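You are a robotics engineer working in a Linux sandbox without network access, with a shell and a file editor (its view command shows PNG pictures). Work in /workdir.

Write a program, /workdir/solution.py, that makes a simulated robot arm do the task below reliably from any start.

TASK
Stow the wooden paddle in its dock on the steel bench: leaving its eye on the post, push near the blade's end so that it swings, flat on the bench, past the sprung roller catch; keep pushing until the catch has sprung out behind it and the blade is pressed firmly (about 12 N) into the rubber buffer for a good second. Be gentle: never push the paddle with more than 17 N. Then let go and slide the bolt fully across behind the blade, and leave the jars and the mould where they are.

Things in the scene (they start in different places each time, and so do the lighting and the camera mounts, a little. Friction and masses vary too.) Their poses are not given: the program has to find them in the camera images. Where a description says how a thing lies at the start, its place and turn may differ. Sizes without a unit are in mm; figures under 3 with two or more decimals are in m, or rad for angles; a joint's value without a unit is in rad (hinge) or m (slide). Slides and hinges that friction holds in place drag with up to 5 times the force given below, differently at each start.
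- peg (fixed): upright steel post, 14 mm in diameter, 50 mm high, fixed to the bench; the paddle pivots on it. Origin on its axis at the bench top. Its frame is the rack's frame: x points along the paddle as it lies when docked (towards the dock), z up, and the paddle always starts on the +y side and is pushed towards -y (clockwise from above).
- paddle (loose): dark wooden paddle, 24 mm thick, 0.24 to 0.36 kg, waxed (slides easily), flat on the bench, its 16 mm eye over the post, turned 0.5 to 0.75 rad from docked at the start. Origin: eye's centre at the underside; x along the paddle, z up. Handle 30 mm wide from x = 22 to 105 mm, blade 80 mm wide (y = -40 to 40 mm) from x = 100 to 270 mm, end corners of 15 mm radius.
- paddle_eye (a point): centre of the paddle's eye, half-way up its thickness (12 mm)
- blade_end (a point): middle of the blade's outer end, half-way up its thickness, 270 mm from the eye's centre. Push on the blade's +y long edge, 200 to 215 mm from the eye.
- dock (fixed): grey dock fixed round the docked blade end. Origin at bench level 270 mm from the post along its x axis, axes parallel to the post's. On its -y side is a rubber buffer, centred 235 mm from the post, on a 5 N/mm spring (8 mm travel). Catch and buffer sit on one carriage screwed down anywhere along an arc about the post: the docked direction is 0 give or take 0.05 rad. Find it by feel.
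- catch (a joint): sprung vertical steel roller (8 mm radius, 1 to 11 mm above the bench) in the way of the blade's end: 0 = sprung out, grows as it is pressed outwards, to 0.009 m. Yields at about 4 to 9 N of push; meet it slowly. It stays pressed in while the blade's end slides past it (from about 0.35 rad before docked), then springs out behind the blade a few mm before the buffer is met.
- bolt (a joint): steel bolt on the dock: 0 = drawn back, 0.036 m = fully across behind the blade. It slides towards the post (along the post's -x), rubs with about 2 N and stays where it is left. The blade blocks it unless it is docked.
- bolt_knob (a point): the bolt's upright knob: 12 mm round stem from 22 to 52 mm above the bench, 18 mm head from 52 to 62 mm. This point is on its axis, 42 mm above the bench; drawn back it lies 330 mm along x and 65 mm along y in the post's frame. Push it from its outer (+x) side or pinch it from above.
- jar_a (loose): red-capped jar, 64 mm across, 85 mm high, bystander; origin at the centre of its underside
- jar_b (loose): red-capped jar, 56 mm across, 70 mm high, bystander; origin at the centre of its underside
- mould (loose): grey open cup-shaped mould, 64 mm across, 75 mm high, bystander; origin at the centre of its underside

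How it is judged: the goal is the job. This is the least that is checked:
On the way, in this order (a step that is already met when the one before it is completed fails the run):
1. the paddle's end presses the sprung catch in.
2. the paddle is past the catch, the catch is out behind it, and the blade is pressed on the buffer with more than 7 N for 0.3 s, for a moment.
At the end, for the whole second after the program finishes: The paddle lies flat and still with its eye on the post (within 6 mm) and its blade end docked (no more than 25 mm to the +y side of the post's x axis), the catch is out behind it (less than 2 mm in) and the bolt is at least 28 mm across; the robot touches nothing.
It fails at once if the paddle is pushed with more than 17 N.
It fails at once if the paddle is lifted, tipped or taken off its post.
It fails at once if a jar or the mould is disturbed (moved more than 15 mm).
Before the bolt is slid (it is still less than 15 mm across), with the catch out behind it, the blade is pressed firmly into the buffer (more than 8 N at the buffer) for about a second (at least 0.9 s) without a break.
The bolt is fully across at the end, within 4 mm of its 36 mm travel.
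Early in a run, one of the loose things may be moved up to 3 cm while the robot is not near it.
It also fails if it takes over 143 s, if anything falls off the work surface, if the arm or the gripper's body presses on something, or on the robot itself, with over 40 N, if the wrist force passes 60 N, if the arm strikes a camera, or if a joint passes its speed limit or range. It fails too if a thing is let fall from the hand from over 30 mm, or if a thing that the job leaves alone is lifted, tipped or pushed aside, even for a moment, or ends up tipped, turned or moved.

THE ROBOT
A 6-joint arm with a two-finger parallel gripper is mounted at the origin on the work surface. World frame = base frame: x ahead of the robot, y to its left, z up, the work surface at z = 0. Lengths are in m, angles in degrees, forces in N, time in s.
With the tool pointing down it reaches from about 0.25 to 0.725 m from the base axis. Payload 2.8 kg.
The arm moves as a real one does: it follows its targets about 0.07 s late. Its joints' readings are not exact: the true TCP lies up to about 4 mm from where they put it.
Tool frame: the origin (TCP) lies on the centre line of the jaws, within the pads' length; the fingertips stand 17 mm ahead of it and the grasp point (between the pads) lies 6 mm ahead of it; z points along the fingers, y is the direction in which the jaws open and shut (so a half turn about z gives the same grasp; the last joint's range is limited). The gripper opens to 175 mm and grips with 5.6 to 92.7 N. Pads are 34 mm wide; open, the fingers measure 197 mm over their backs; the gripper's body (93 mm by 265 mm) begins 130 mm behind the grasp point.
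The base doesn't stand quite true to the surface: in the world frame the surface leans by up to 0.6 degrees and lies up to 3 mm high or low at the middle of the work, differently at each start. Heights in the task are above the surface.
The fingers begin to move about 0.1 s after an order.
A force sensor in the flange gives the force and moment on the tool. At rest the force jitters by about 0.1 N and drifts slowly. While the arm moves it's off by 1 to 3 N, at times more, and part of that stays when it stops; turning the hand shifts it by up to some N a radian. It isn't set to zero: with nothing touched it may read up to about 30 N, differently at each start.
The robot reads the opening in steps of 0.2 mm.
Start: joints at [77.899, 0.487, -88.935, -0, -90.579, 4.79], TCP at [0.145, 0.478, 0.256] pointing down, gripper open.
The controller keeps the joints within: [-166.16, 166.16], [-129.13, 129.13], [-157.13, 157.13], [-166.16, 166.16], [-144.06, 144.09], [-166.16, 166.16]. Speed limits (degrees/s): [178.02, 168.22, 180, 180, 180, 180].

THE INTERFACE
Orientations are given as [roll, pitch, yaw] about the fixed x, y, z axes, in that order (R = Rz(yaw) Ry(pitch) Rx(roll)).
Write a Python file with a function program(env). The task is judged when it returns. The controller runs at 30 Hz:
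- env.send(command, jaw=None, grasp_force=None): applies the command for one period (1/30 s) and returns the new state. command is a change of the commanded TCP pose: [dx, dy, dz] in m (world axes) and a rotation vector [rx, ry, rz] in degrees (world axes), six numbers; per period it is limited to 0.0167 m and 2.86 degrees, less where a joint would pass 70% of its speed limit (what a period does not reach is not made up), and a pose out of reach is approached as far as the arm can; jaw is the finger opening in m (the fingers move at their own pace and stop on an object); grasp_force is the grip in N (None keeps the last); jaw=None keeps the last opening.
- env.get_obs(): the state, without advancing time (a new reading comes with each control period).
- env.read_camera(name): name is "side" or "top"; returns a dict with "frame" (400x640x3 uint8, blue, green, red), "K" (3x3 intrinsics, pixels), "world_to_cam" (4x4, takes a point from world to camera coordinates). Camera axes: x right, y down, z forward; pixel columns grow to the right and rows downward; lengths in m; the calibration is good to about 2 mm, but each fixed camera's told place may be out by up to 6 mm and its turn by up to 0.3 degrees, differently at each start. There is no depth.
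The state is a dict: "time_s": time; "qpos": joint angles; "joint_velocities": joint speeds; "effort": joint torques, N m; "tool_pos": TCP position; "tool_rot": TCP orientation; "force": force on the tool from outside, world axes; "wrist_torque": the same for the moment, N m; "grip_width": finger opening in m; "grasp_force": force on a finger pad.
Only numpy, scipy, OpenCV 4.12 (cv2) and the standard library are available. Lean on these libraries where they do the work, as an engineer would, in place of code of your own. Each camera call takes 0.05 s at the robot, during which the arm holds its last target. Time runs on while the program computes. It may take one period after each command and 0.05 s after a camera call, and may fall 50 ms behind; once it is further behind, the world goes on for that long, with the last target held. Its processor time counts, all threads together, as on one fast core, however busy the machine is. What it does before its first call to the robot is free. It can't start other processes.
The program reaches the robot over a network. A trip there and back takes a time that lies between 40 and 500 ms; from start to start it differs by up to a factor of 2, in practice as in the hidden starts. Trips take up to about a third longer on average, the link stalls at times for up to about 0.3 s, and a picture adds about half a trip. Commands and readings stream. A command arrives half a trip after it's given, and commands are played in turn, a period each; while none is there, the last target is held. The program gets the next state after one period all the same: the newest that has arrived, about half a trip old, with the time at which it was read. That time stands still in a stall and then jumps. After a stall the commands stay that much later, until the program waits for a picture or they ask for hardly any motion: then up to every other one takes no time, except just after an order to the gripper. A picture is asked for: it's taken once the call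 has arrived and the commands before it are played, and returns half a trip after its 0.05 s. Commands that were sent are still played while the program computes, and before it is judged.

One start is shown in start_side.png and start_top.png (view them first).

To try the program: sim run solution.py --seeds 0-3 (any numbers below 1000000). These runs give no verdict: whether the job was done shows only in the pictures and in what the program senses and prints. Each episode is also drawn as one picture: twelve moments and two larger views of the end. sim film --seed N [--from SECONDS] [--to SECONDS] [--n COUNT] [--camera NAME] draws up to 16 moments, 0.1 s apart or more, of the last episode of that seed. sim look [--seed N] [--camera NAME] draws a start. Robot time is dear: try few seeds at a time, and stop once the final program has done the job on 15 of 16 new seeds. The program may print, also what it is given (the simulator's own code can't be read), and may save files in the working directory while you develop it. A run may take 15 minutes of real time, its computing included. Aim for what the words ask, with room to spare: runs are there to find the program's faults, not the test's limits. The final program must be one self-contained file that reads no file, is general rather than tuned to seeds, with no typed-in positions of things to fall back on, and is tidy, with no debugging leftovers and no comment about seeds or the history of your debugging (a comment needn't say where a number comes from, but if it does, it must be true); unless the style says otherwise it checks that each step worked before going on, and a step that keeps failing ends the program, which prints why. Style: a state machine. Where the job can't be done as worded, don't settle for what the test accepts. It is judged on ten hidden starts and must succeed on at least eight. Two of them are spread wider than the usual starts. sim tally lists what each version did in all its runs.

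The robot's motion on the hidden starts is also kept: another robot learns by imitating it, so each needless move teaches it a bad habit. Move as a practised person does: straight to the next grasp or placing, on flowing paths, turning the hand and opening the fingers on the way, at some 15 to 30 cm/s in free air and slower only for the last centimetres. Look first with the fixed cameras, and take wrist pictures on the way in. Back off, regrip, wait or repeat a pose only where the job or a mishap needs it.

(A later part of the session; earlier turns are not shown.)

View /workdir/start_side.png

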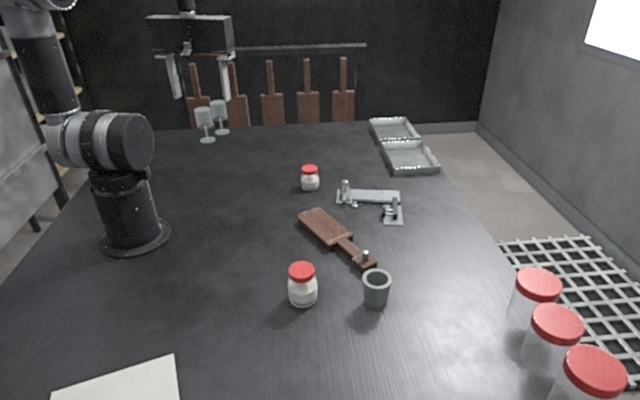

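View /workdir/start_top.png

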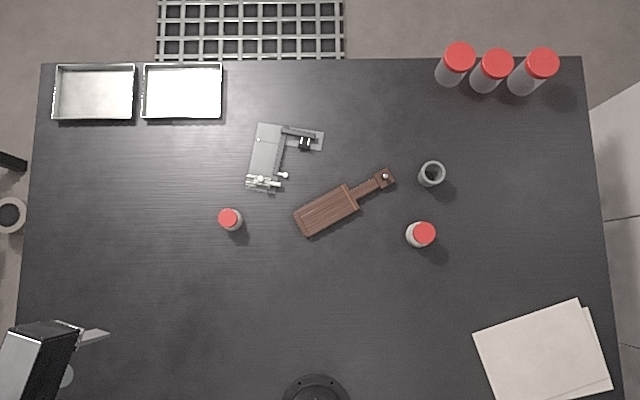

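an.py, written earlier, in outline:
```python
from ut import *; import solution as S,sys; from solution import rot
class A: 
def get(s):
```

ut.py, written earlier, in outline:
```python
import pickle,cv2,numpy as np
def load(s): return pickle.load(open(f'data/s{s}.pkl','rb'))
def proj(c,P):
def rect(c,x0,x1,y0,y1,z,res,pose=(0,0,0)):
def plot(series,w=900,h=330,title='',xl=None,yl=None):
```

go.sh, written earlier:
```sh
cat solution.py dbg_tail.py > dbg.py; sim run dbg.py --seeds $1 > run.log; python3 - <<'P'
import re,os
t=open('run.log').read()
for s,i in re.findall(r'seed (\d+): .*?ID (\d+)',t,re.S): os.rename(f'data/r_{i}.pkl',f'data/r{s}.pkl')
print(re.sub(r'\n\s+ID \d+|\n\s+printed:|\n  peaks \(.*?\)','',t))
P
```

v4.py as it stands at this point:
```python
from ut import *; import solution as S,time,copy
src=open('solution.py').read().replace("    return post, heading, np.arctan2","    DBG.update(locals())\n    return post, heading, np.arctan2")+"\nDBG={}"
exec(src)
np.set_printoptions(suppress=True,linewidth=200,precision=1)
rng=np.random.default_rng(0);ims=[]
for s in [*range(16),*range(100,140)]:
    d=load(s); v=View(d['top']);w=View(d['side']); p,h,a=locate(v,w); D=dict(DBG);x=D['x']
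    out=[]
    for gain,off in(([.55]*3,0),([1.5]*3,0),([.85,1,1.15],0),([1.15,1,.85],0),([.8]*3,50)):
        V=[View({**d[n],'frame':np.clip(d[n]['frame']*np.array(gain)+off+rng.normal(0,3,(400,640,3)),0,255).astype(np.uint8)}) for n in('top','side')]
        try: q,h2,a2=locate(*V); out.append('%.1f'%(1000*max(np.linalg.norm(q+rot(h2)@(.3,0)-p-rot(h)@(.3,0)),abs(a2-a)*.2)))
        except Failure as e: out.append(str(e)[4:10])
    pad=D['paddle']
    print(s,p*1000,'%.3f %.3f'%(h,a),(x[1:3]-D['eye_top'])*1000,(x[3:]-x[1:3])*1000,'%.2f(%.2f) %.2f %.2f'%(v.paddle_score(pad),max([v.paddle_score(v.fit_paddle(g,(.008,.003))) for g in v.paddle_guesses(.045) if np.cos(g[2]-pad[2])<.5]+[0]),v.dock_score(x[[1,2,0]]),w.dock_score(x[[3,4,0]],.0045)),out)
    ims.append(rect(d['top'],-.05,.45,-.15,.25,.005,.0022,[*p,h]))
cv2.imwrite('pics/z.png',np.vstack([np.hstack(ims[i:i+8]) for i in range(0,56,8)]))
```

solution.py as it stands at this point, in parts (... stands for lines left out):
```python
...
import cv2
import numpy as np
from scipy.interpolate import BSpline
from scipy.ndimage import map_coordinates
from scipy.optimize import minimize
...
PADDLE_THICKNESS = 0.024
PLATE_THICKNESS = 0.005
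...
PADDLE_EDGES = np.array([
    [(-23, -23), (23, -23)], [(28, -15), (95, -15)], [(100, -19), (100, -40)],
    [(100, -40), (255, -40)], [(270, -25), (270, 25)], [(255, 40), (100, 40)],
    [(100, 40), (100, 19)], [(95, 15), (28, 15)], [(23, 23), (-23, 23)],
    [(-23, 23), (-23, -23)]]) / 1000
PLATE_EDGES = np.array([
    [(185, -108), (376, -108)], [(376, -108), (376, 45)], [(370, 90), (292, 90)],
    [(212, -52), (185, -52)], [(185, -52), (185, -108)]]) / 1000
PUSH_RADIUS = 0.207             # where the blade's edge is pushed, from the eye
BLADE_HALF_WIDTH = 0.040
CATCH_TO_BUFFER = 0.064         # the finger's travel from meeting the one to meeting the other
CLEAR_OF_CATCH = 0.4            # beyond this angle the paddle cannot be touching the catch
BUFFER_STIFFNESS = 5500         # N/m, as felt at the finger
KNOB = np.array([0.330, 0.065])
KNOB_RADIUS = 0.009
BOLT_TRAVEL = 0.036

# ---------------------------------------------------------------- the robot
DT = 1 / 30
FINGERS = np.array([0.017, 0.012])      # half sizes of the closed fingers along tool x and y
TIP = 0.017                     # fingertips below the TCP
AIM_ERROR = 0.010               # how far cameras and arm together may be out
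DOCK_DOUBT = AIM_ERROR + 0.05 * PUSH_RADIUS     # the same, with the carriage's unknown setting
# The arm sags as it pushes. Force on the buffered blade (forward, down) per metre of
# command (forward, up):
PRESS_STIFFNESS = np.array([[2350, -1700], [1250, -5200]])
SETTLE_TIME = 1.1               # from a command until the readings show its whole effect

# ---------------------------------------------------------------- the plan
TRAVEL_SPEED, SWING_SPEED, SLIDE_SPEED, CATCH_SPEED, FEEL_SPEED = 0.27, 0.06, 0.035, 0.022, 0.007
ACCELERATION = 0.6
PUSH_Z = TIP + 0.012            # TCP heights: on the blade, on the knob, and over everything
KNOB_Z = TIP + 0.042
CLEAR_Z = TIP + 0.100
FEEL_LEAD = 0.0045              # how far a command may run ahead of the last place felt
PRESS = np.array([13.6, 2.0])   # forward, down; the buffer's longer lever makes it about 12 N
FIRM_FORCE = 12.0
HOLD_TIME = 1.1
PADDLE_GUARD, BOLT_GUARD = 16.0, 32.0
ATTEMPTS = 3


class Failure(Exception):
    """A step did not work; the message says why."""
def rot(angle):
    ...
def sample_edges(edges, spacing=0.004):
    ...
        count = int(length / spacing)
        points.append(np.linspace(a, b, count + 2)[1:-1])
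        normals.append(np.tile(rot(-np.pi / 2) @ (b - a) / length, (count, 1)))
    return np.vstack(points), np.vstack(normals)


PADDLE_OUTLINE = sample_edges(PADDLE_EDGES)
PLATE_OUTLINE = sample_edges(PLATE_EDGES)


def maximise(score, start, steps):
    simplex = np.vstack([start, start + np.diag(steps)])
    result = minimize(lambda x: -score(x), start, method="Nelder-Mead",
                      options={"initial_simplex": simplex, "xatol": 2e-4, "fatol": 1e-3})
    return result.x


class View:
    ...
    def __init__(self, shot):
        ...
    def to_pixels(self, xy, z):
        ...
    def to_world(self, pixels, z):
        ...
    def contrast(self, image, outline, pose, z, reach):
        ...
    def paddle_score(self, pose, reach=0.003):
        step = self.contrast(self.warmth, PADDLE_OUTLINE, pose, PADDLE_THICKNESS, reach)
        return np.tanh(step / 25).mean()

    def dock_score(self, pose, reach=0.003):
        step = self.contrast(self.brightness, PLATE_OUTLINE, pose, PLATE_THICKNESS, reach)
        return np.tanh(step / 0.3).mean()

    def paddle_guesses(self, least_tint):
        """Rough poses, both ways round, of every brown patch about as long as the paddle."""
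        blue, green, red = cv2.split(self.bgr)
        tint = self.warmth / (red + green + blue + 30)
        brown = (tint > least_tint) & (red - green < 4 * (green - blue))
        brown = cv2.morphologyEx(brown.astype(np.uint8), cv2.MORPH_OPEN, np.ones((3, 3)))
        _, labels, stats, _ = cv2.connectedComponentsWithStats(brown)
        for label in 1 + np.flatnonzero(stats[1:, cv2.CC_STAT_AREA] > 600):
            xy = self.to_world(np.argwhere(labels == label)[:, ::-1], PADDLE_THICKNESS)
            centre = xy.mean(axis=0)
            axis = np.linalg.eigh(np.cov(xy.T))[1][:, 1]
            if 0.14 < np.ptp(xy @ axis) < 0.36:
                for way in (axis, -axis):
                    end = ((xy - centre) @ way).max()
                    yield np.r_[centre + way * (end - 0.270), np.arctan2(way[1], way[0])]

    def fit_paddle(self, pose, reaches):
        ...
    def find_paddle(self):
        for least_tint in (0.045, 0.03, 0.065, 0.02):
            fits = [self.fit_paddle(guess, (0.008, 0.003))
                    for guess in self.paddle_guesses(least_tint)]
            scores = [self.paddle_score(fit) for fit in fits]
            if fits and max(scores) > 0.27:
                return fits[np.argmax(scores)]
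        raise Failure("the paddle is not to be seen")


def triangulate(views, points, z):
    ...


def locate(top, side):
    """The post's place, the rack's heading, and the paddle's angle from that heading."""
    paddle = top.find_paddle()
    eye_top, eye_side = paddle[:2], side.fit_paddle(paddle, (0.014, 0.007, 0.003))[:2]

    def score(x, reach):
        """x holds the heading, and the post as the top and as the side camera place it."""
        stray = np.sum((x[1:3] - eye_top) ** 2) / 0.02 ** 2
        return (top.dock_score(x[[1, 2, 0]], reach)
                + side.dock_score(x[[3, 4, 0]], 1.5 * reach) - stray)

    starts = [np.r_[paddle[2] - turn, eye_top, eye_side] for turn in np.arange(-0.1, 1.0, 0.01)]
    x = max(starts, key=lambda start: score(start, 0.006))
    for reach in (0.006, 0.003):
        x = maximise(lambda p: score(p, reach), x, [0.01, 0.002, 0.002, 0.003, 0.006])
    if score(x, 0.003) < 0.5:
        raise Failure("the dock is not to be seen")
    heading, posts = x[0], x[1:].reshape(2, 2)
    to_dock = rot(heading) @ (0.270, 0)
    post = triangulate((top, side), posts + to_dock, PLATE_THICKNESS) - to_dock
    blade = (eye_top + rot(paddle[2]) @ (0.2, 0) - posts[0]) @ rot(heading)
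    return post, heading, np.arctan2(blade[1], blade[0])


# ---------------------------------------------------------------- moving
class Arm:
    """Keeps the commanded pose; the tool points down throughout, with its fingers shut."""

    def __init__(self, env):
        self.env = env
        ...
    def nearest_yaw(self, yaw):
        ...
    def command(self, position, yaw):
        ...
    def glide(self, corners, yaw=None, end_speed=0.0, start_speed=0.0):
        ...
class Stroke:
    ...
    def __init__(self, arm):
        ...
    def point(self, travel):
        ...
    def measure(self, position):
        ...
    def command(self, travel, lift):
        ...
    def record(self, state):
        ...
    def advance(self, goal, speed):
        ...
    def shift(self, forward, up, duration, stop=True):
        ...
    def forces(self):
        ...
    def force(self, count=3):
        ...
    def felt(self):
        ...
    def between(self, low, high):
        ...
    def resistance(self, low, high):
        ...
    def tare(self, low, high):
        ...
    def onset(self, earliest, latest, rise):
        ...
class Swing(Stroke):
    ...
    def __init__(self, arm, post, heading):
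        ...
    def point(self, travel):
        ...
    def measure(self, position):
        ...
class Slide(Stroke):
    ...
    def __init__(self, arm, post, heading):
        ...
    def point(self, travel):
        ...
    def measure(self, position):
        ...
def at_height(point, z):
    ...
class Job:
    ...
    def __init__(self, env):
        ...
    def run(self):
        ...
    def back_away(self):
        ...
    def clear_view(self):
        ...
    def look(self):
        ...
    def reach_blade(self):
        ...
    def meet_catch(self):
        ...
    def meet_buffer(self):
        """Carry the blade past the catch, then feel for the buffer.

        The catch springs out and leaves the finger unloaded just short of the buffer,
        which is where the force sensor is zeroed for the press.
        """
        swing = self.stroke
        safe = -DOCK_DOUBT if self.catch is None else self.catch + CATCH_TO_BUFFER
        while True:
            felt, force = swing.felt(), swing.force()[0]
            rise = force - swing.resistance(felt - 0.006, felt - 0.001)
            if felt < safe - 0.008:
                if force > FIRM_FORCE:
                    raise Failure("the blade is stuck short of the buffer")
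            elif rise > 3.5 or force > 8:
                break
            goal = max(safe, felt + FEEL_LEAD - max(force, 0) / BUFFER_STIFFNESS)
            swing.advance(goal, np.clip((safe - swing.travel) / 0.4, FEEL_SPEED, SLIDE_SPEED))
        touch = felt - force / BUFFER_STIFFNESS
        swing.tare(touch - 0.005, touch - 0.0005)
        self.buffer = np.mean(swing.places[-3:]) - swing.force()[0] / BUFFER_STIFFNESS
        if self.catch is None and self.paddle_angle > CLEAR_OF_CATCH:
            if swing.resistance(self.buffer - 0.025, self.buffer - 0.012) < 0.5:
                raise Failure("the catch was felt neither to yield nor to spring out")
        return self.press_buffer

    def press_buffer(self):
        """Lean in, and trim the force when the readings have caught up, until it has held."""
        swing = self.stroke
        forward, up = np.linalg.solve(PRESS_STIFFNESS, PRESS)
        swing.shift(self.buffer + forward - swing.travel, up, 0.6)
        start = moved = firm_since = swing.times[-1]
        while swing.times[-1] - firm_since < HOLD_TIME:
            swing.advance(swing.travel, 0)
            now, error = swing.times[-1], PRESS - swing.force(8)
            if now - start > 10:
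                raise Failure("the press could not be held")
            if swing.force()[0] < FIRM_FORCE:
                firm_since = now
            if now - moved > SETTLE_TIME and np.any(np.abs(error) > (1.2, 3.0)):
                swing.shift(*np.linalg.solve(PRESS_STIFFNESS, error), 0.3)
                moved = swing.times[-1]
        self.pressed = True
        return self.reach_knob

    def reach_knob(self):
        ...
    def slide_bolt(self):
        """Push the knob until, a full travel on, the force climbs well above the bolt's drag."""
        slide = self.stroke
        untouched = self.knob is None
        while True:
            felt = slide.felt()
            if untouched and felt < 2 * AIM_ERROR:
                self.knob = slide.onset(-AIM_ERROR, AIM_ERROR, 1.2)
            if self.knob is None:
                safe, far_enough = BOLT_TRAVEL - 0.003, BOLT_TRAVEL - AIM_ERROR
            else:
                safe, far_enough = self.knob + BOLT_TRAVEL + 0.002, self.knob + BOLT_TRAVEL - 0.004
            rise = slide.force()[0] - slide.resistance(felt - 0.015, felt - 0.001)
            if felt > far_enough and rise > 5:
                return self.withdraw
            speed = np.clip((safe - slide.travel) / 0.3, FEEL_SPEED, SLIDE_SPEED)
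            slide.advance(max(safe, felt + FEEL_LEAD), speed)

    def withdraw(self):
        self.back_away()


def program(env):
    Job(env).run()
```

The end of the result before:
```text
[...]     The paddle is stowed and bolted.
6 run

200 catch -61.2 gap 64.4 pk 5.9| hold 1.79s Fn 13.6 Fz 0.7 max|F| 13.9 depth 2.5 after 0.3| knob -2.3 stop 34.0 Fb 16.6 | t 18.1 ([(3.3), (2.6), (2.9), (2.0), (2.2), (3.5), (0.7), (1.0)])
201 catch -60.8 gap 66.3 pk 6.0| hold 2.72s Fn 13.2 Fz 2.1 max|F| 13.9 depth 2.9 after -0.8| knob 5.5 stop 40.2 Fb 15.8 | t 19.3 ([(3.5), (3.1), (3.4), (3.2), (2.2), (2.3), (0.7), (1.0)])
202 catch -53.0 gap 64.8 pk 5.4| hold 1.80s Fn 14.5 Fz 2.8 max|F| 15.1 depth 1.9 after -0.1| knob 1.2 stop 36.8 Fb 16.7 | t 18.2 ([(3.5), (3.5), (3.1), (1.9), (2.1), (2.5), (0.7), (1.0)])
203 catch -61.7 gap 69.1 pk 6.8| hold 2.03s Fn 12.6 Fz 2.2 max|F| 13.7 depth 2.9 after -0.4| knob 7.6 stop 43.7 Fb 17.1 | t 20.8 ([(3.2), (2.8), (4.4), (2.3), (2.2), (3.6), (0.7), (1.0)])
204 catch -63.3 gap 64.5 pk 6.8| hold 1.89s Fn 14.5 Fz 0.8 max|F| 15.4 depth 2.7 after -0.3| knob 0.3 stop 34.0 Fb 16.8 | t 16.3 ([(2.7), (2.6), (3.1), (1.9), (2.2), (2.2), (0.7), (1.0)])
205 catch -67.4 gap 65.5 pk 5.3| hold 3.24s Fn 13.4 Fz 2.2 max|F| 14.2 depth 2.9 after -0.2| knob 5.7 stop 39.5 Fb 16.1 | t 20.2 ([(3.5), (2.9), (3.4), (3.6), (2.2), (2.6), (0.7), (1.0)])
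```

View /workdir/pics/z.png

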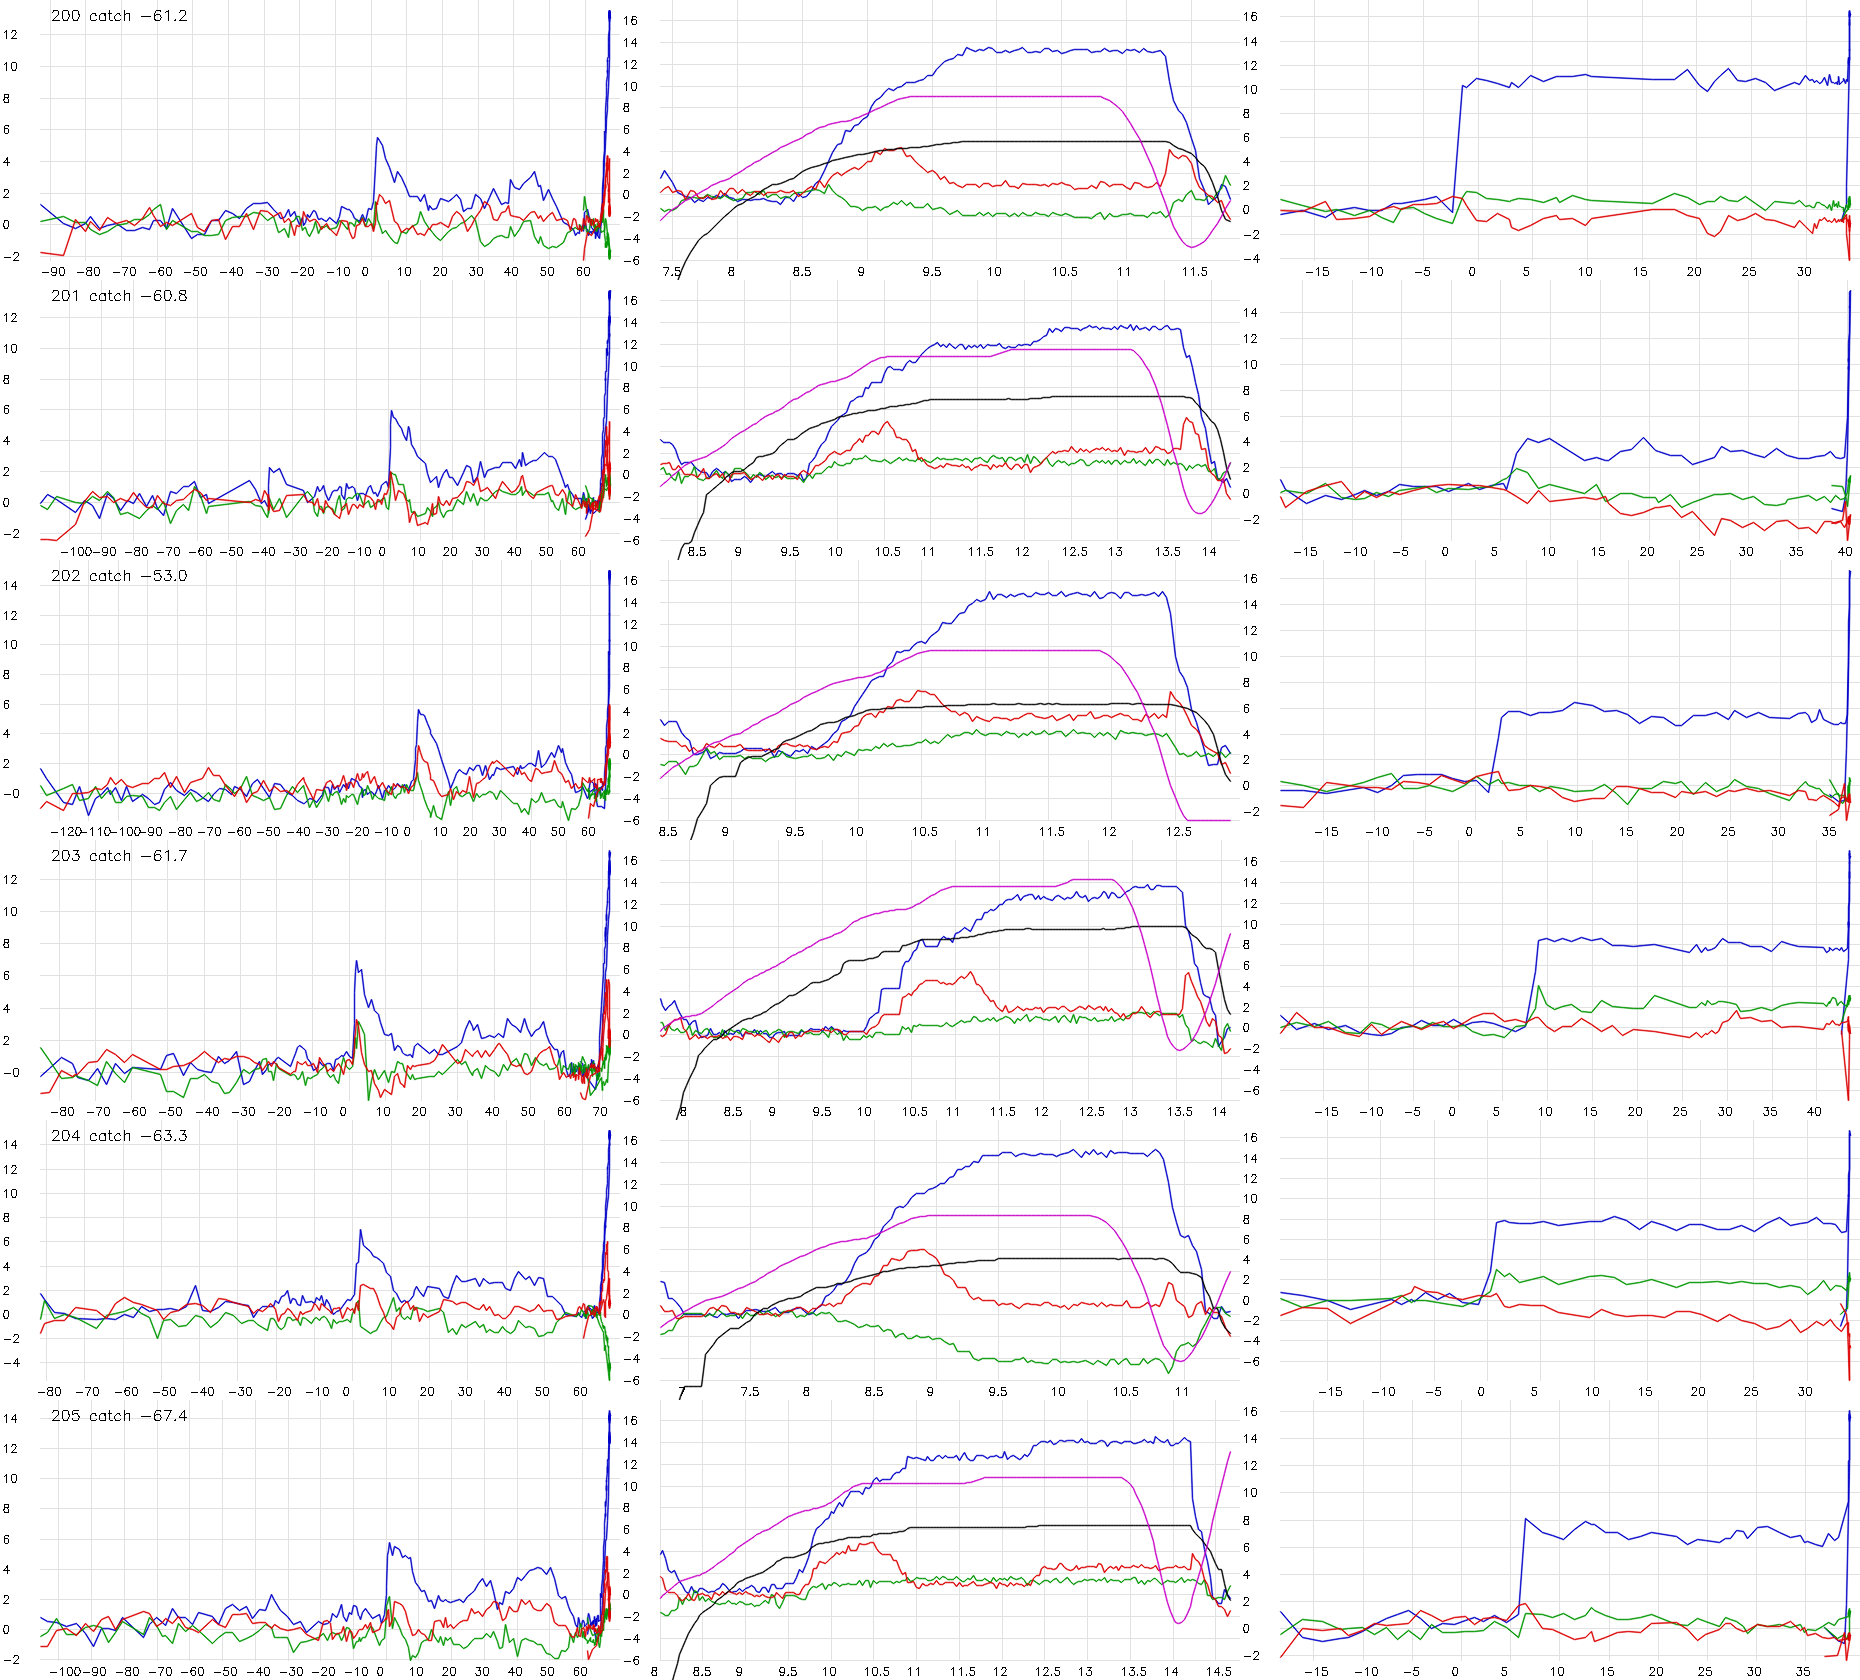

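```bash
cd /workdir; python3 - <<'E'
from an import *
for s in [0,4,5,6,*range(200,206)]:
    d=get(s);u,uc,f,on=d['sw']
    k=np.flatnonzero(on&(f[:,0]>7.5))[0]; ub=u[k]-f[k,0]/5.5; z=np.median(f[on&(u>ub-6)&(u<ub-1)&(np.arange(len(u))<k)],0); f=f-z
    hi=np.flatnonzero(on&(f[:,0]>11.5)); j=hi[8:18]; P=d['P'][j[0]]; q=d['log'][j[0]][2]['qpos']
    push=d['h']-np.pi/2
    print(s,'F',f[j].mean(0).round(1),'at 7.5',f[k].round(1),'r %.3f'%np.hypot(*P[:2]),'push-radial %.1f'%np.degrees(push-np.arctan2(P[1],P[0])),'push-q1 %.1f'%(np.degrees(push)-q[0]),'cmd-ub %.1f'%(uc[j[0]]-ub),'ub %.1f'%ub)
E
cat > v5.py <<'E'
from ut import *
src=open('solution.py').read().replace("    if score(x, 0.003) <","    DBG.update(locals())\n    if score(x, 0.003) <")+"\nDBG={}"
exec(src)
np.set_printoptions(suppress=True,linewidth=200,precision=1)
rng=np.random.default_rng(0)
for s in [*range(16),*range(100,140)]:
    d=load(s); p,h,a=locate(View(d['top']),View(d['side'])); D=dict(DBG)
    for gain,off in(([.55]*3,0),([1.5]*3,0),([.85,1,1.15],0),([1.15,1,.85],0),([.8]*3,50)):
        V=[View({**d[n],'frame':np.clip(d[n]['frame']*np.array(gain)+off+rng.normal(0,3,(400,640,3)),0,255).astype(np.uint8)}) for n in('top','side')]
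        try: q,h2,a2=locate(*V); e=1000*max(np.linalg.norm(q+rot(h2)@(.3,0)-p-rot(h)@(.3,0)),abs(a2-a)*.2)
        except Failure as ex: print(s,gain,ex); continue
        x=DBG['x']
        if e>3: print(s,gain,'%.1f'%e,(x-D['x'])*1000,(DBG['eye_side']-D['eye_side'])*1000,(D['x'][3:]-D['eye_side'])*1000,V[0].dock_score(x[[1,2,0]]),V[1].dock_score(x[[3,4,0]],.0045))
E
python3 v5.py
```

```text
0 F [13.1 -1.3  0.7] at 7.5 [7.4 0.4 3.9] r 0.642 push-radial -20.3 push-q1 -24.0 cmd-ub 6.7 ub -0.7
4 F [12.7 -1.9 -0.6] at 7.5 [ 7.5 -0.3  3.8] r 0.571 push-radial -11.6 push-q1 -15.8 cmd-ub 6.7 ub 7.8
5 F [11.9 -0.8 -1.1] at 7.5 [ 7.7 -0.4  3.9] r 0.516 push-radial -14.7 push-q1 -19.3 cmd-ub 6.7 ub 2.0
6 F [12.  -0.5 -0.4] at 7.5 [ 8.  -0.9  3.8] r 0.559 push-radial -13.0 push-q1 -17.3 cmd-ub 6.6 ub -2.4
200 F [13.7 -1.6  0.7] at 7.5 [ 8.6 -1.   2.9] r 0.624 push-radial -10.7 push-q1 -14.6 cmd-ub 6.6 ub 3.3
201 F [11.8  1.6  1. ] at 7.5 [8.  1.9 3.8] r 0.598 push-radial 0.3 push-q1 -3.7 cmd-ub 6.5 ub 5.5
202 F [14.3  2.2  2.6] at 7.5 [7.9 1.  3.7] r 0.585 push-radial 0.5 push-q1 -3.6 cmd-ub 6.8 ub 11.7
203 F [12.5  1.3  2.2] at 7.5 [7.5 0.7 3.8] r 0.643 push-radial -12.2 push-q1 -15.9 cmd-ub 6.5 ub 7.4
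204 F [14.3 -4.1  1.1] at 7.5 [ 7.9 -1.6  4.3] r 0.511 push-radial -22.7 push-q1 -27.4 cmd-ub 6.6 ub 1.2
205 F [12.2  2.3  1. ] at 7.5 [7.2 1.6 3.4] r 0.575 push-radial -2.6 push-q1 -6.8 cmd-ub 6.7 ub -1.9
6 [0.8, 0.8, 0.8] the paddle is not to be seen
10 [0.55, 0.55, 0.55] the paddle is not to be seen
15 [1.5, 1.5, 1.5] 10.6 [-39.3   2.7   0.8  -8.    9.7] [-20.   19.5] [-3.3  8.7] 0.30325505 0.7636673
105 [0.55, 0.55, 0.55] 10.8 [-38.    2.5   0.8 -10.9   3.6] [-3.1  4.9] [4.5 2.9] 0.110914886 0.8432127
105 [1.15, 1, 0.85] 12.3 [-47.    3.   -0.4 -13.3   4.9] [-5.9 10.3] [4.5 2.9] 0.13591488 0.81275123
105 [0.8, 0.8, 0.8] the paddle is not to be seen
109 [0.55, 0.55, 0.55] the paddle is not to be seen
109 [0.8, 0.8, 0.8] the paddle is not to be seen
110 [1.5, 1.5, 1.5] 9.3 [-35.3   2.4   0.8  -9.2   5.7] [-13.   13.7] [0.  1.4] 0.29366353 0.694492
111 [1.5, 1.5, 1.5] 15.9 [-58.3   4.    1.5 -15.9   6.7] [-13.4   7.3] [3.4 0.9] 0.28708795 0.7041152
125 [0.8, 0.8, 0.8] the paddle is not to be seen
126 [1.5, 1.5, 1.5] 3.0 [-3.2 -0.5 -0.5 -0.3  0.8] [-7.8 -3.8] [0.5 1.1] 0.27603665 0.7670829
134 [1.5, 1.5, 1.5] 15.3 [-58.6   3.3   0.9 -16.1  10.3] [-17.   21.6] [-1.2 12.3] 0.3242922 0.7191059
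137 [1.5, 1.5, 1.5] 5.7 [-24.1   0.7   0.5  -6.7   2.2] [-16.8  11.6] [ 0.8 -2.1] 0.20788734 0.87719125
138 [1.5, 1.5, 1.5] the dock is not to be seen
```

```bash
cd /workdir; python3 - <<'E'
s=open('solution.py').read()
def rep(a,b):
    global s
    assert a in s,a
    s=s.replace(a,b)
def cut(a,b,new):
    global s
    i=s.index(a);j=s.index(b,i); s=s[:i]+new+s[j:]
rep("max(scores) > 0.27","max(scores) > 0.22")
cut("    def score(x, reach):","    blade = (eye_top",'''    def score(x, reach):
        """x: the heading, the post as seen from the top, the dock as seen from the side."""
        heading, post, dock = x[0], x[1:3], x[3:]
        stray = np.sum((post - eye_top) ** 2) / 0.02 ** 2
        return (top.dock_score(np.r_[post, heading], reach) - stray
                + side.dock_score(np.r_[dock - rot(heading) @ DOCK, heading], 1.5 * reach))

    headings = paddle[2] - np.arange(-0.1, 1.0, 0.01)
    x = max((np.r_[h, eye_top, eye_side + rot(h) @ DOCK] for h in headings),
            key=lambda start: score(start, 0.006))
    for reach in (0.006, 0.003):
        x = maximise(lambda p: score(p, reach), x, [0.01, 0.002, 0.002, 0.003, 0.006])
        x = max((np.r_[x[0] + turn, eye_top, x[3:]] for turn in np.arange(-0.1, 0.1, 0.005)),
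                key=lambda start: score(start, reach))
    x = maximise(lambda p: score(p, 0.003), x, [0.004, 0.001, 0.001, 0.002, 0.003])
    if score(x, 0.003) < 0.5:
        raise Failure("the dock is not to be seen")
    heading, to_dock = x[0], rot(x[0]) @ DOCK
    post = triangulate((top, side), (x[1:3] + to_dock, x[3:]), PLATE_THICKNESS) - to_dock
''')
rep("- posts[0]) @","- x[1:3]) @")
rep("PUSH_RADIUS = 0.207 ","DOCK = np.array([0.300, -0.030])        # about the middle of that plate\nPUSH_RADIUS = 0.207 ")
rep("PRESS = np.array([13.6, 2.0])","PRESS = np.array([13.5, 2.0])")
rep("FIRM_FORCE = 12.0","FIRM_FORCE = 12.2")
rep("np.linalg.solve(PRESS_STIFFNESS, PRESS)","np.linalg.solve(PRESS_STIFFNESS, 0.96 * PRESS)")
cut("            now, error = swing","                moved = swing.times[-1]",'''            now, error = swing.times[-1], PRESS - swing.force(6)
            if now - start > 10:
                raise Failure("the press could not be held")
            if np.all(np.abs(error) < PRESS_TOLERANCE):
                continue
            firm_since = now
            if now - moved > SETTLE_TIME:
                swing.shift(*np.linalg.solve(PRESS_STIFFNESS, error), 0.3)
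''')
rep("FIRM_FORCE = 12.2\n","PRESS_TOLERANCE = np.array([1.3, 3.0])\n")
rep("force > FIRM_FORCE","force > PRESS[0]")
rep("HOLD_TIME = 1.1","HOLD_TIME = 1.0")
rep("self.knob + BOLT_TRAVEL + 0.002, self","self.knob + BOLT_TRAVEL + 0.001, self")
cut("            rise = slide.force()","    def withdraw",'''            drag = slide.resistance(felt - 0.015, felt - 0.001)
            if felt > far_enough and slide.force()[0] > drag + 5:
                return self.withdraw
            flex = np.fmax(drag, 0) / ARM_STIFFNESS
            speed = np.clip((safe + flex - slide.travel) / 0.3, FEEL_SPEED, SLIDE_SPEED)
            slide.advance(max(safe, felt + 0.7 * FEEL_LEAD) + flex, speed)

''')
rep("# The arm sags","ARM_STIFFNESS = 4500            # N/m, horizontally\n# The arm sags")
open('solution.py','w').write(s)
E
sed -i 's/,(DBG\[.eye_side.*/)/' v5.py; python3 v5.py; bash go.sh 200,204,206-208 | grep -v drawn; python3 an.py 200,204,206-208 | sed 's/dict_values//;s/np.float64//g'; sim film --seed 207 --from 12 --to 18 --n 16
```

```text
10 [0.55, 0.55, 0.55] the paddle is not to be seen
108 [0.55, 0.55, 0.55] 10.5 [38.3 -3.5  0.2  0.5 -0.5]
108 [0.85, 1, 1.15] 10.4 [39.4 -3.1  0.1  0.6 -0.5]
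109 [0.55, 0.55, 0.55] the paddle is not to be seen
109 [0.8, 0.8, 0.8] the paddle is not to be seen
137 [0.55, 0.55, 0.55] 6.0 [-29.3  -0.1   0.9  -0.    0.5]
137 [1.5, 1.5, 1.5] 5.7 [-24.    0.8   0.5   0.3   0.6]
137 [0.85, 1, 1.15] 7.5 [-29.9  -0.2   0.9  -0.1   0.5]
137 [1.15, 1, 0.85] 7.3 [-25.9   1.2   1.1  -0.1   0.5]
137 [0.8, 0.8, 0.8] 6.6 [-27.9   0.2   0.7   0.1   0.2]
138 [1.5, 1.5, 1.5] 14.0 [-2.8 -0.7  0.4 27.1 -1.3]
seed 200: ran (21.07 s, 0.07 s of it while the program computed): {'wrist_N': 17.35, 'joint_speed': 0.45}
    The paddle is stowed and bolted.
seed 204: ran (19.77 s, 0.07 s of it while the program computed): {'wrist_N': 18.51, 'joint_speed': 0.46}
    The paddle is stowed and bolted.
seed 206: ran (22.02 s, 0.08 s of it while the program computed): {'wrist_N': 16.94, 'joint_speed': 0.44}
    The paddle is stowed and bolted.
seed 207: ran (23.85 s, 0.07 s of it while the program computed): {'wrist_N': 16.06, 'joint_speed': 0.47}
    The paddle is stowed and bolted.
seed 208: ran (22.52 s, 0.08 s of it while the program computed): {'wrist_N': 17.81, 'joint_speed': 0.46}
    The paddle is stowed and bolted.
5 run

200 catch -60.4 gap 63.8 pk 5.9| hold 1.66s Fn 13.1 Fz 0.8 max|F| 13.5 depth 2.5 after 0.6| knob -2.6 stop 33.8 Fb 18.1 | t 17.2 ([(3.3), (2.7), (2.8), (1.9), (2.2), (2.8), (0.7), (1.0)])
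204 catch -62.9 gap 64.1 pk 6.3| hold 1.90s Fn 14.0 Fz 0.7 max|F| 15.0 depth 2.6 after 0.0| knob 0.0 stop 34.0 Fb 17.8 | t 16.1 ([(2.7), (2.6), (3.0), (1.8), (2.2), (2.1), (0.7), (1.0)])
206 catch -61.4 gap 65.2 pk 5.9| hold 1.77s Fn 12.9 Fz 1.7 max|F| 13.2 depth 2.5 after -0.5| knob 1.2 stop 36.0 Fb 17.1 | t 18.2 ([(3.2), (3.3), (3.1), (2.2), (2.2), (2.5), (0.7), (1.0)])
207 catch -58.2 gap 65.9 pk 6.0| hold 3.17s Fn 13.2 Fz 2.1 max|F| 13.9 depth 2.6 after -0.2| knob 0.6 stop 36.2 Fb 15.5 | t 20.1 ([(3.3), (3.2), (3.4), (3.2), (2.2), (2.9), (0.7), (1.0)])
208 catch -70.2 gap 64.6 pk 4.9| hold 2.82s Fn 13.0 Fz 2.0 max|F| 13.6 depth 2.6 after 0.2| knob 1.2 stop 35.2 Fb 18.2 | t 18.8 ([(3.4), (2.8), (3.0), (3.3), (2.2), (2.5), (0.7), (1.0)])
picture: /workdir/pics/part_0_207.png
```

```bash
cd /workdir; cat > v6.py <<'E'
from ut import *
src=open('solution.py').read().replace("    if score(x, 0.003) <","    DBG.update(locals())\n    if score(x, 0.003) <")+"\nDBG={}"
exec(src)
ims=[];pl=[]
for s in (108,137,105,126):
    d=load(s); v,w=View(d['top']),View(d['side']); p,h,a=locate(v,w); x=DBG['x']
    im=rect(d['top'],.16,.40,-.13,.11,.005,.00055,x[[1,2,0]])
    for e in PLATE_EDGES:
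        for X,Y in e: cv2.circle(im,(int((X-.16)/.00055),int((.11-Y)/.00055)),3,(0,0,255),-1)
    ims.append(im); T=np.arange(-.1,.1,.002)
    pl.append(plot([(T*1e3,np.array([v.dock_score(np.r_[DBG['eye_top'],h+t]) for t in T])),(T*1e3,np.array([w.dock_score(np.r_[x[3:]-rot(h+t)@DOCK,h+t],.0045) for t in T]))],im.shape[1],300,str(s)))
cv2.imwrite('pics/z.png',np.vstack([np.hstack(ims),np.hstack(pl)]))
E
python3 v6.py
```

View /workdir/pics/z.png

View /workdir/pics/part_0_207.png

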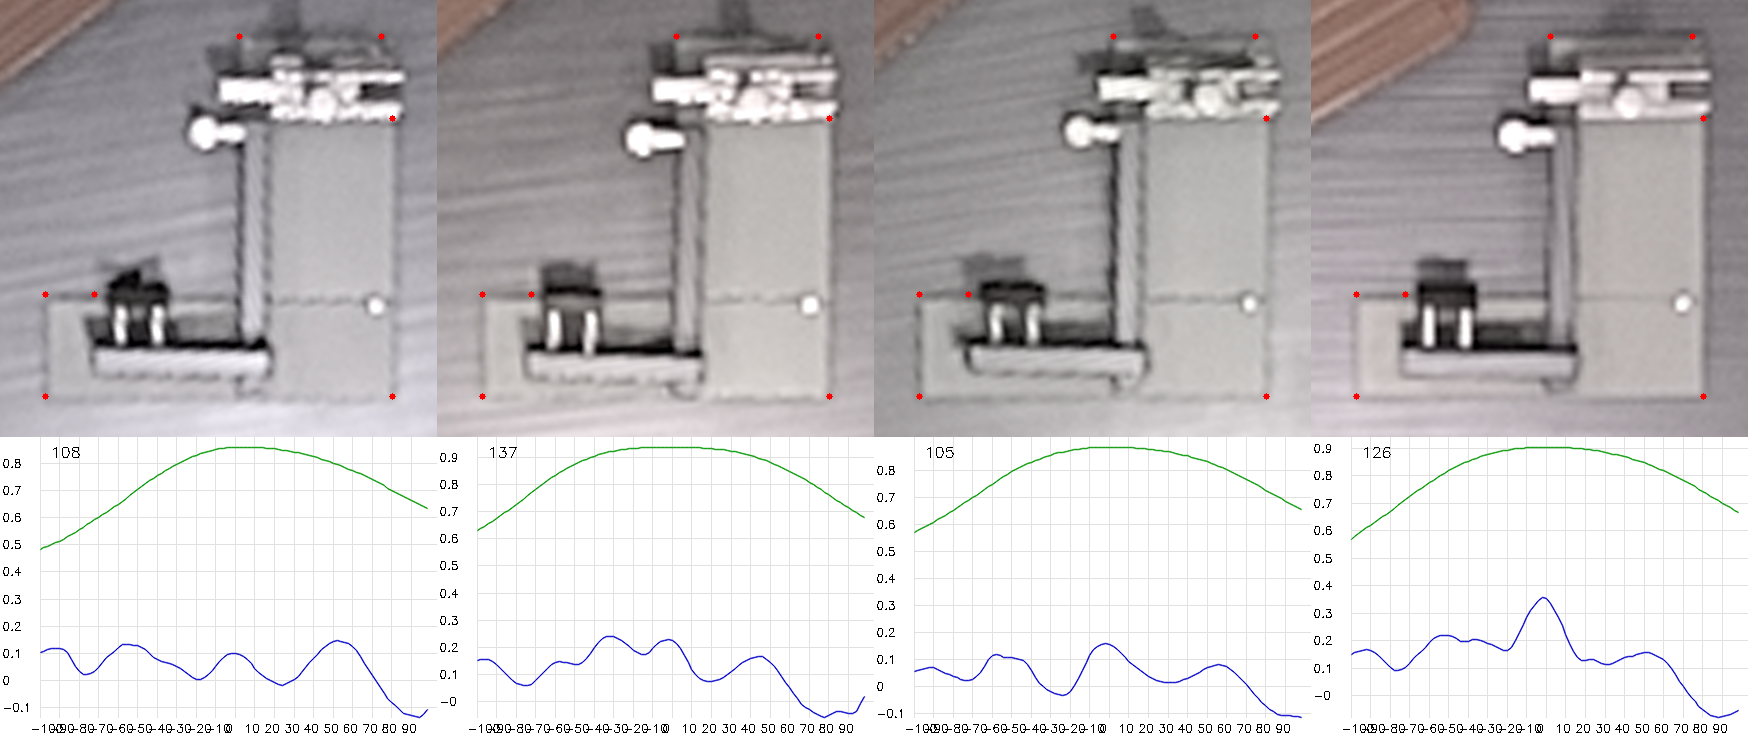

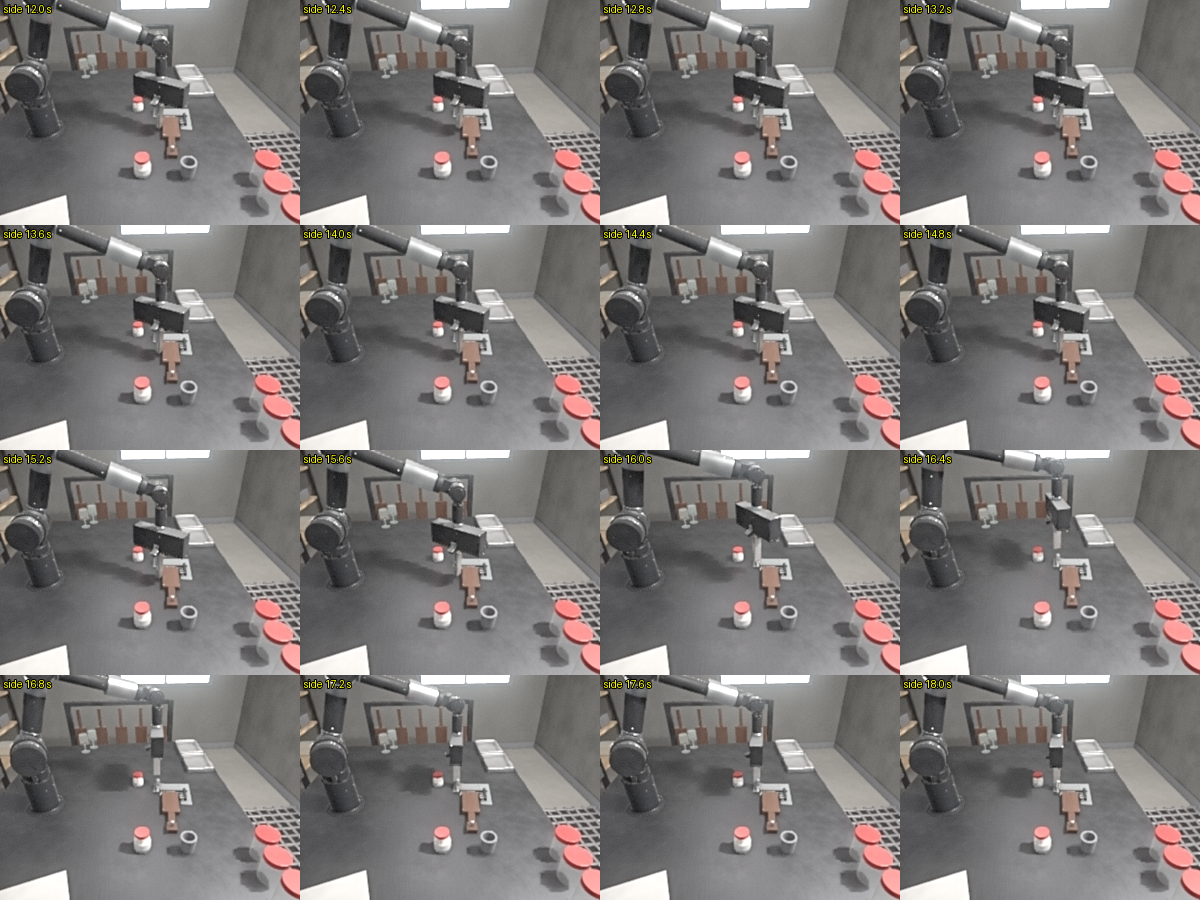

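```bash
cd /workdir; python3 - <<'E'
s=open('solution.py').read()
def rep(a,b):
    global s
    assert a in s,a
    s=s.replace(a,b)
rep("DOCK = np.array(","""# Bright steel that stands out even where glare hides the plate: the bolt's nose, and a screw.
BOLT_HEIGHT = 0.020
BOLT_EDGES = np.array([[(277, 59), (300, 59)], [(300, 71), (277, 71)], [(277, 71), (277, 59)]]) / 1000
SCREW, SCREW_RADIUS = np.array([0.365, -0.055]), 0.004
DOCK = np.array(""")
rep("# about the middle of that plate","# about the middle of the plate")
rep("PLATE_OUTLINE = sample_edges(PLATE_EDGES)\n","""PLATE_OUTLINE = sample_edges(PLATE_EDGES)
BOLT_OUTLINE = sample_edges(BOLT_EDGES)
SPOKES = np.array([rot(angle)[0] for angle in np.arange(8) * np.pi / 4])
SCREW_OUTLINE = SCREW + SCREW_RADIUS * SPOKES, SPOKES
""")
rep("    def paddle_guesses(","""    def steel_score(self, pose, reach=0.003):
        bolt = self.contrast(self.brightness, BOLT_OUTLINE, pose, BOLT_HEIGHT, reach)
        screw = self.contrast(self.brightness, SCREW_OUTLINE, pose, PLATE_THICKNESS, reach)
        return (np.tanh(bolt / 0.5).mean() + np.tanh(screw / 0.3).mean()) / 2

    def paddle_guesses(""")
rep("""        heading, post, dock = x[0], x[1:3], x[3:]
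        stray = np.sum((post - eye_top) ** 2) / 0.02 ** 2
        return (top.dock_score(np.r_[post, heading], reach) - stray
                + side.dock_score(np.r_[dock - rot(heading) @ DOCK, heading], 1.5 * reach))
""","""        from_top, from_side = x[[1, 2, 0]], np.r_[x[3:] - rot(x[0]) @ DOCK, x[0]]
        stray = np.sum((x[1:3] - eye_top) ** 2) / 0.02 ** 2
        return (top.dock_score(from_top, reach) + 0.6 * top.steel_score(from_top, reach)
                + side.dock_score(from_side, 1.5 * reach) - stray)
""")
rep("score(x, 0.003) < 0.5","score(x, 0.003) < 0.7")
open('solution.py','w').write(s)
E
cat > v7.py <<'E'
from ut import *;import time
src=open('solution.py').read().replace("    if score(x, 0.003) <","    DBG.update(locals())\n    if score(x, 0.003) <")+"\nDBG={}"
exec(src)
np.set_printoptions(suppress=True,linewidth=200,precision=2)
R=[];ims=[]
for s in [*range(16),*range(100,140)]:
    d=load(s);t=time.time(); v,w=View(d['top']),View(d['side']); p,h,a=locate(v,w);t=time.time()-t; x=DBG['x'];q=x[[1,2,0]]
    f=lambda o,z,sc:(maximise(lambda e:np.tanh(v.contrast(v.brightness,(o[0]+e,o[1]),q,z,.003)/sc).mean(),np.zeros(2),[.001,.001]))*1000
    R.append([DBG['score'](x,.003),v.steel_score(q),*f(BOLT_OUTLINE,BOLT_HEIGHT,.5),*f(SCREW_OUTLINE,.005,.3),*(1000*(x[1:3]-DBG['eye_top'])),*(1000*(x[3:]-x[1:3]-rot(h)@DOCK)),t])
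R=np.array(R);print(R.min(0),np.median(R,0),R.max(0),sep='\n')
E
python3 v7.py; python3 v5.py
```

```text
[  1.37   0.33  -3.46  -1.87  -9.69  -9.78  -1.31  -2.14 -14.73 -21.23   0.13]
[ 2.07  0.65  0.96 -0.44  0.22 -0.14  0.04 -0.24 -0.25 -0.71  0.15]
[ 2.25  0.79  4.    1.31  6.97  9.44  1.21  1.79 15.63 21.29  0.18]
10 [0.55, 0.55, 0.55] the paddle is not to be seen
109 [0.55, 0.55, 0.55] the paddle is not to be seen
109 [0.8, 0.8, 0.8] the paddle is not to be seen
126 [1.5, 1.5, 1.5] 3.4 [-3.6 -0.3 -0.1  0.6  0.6]
```

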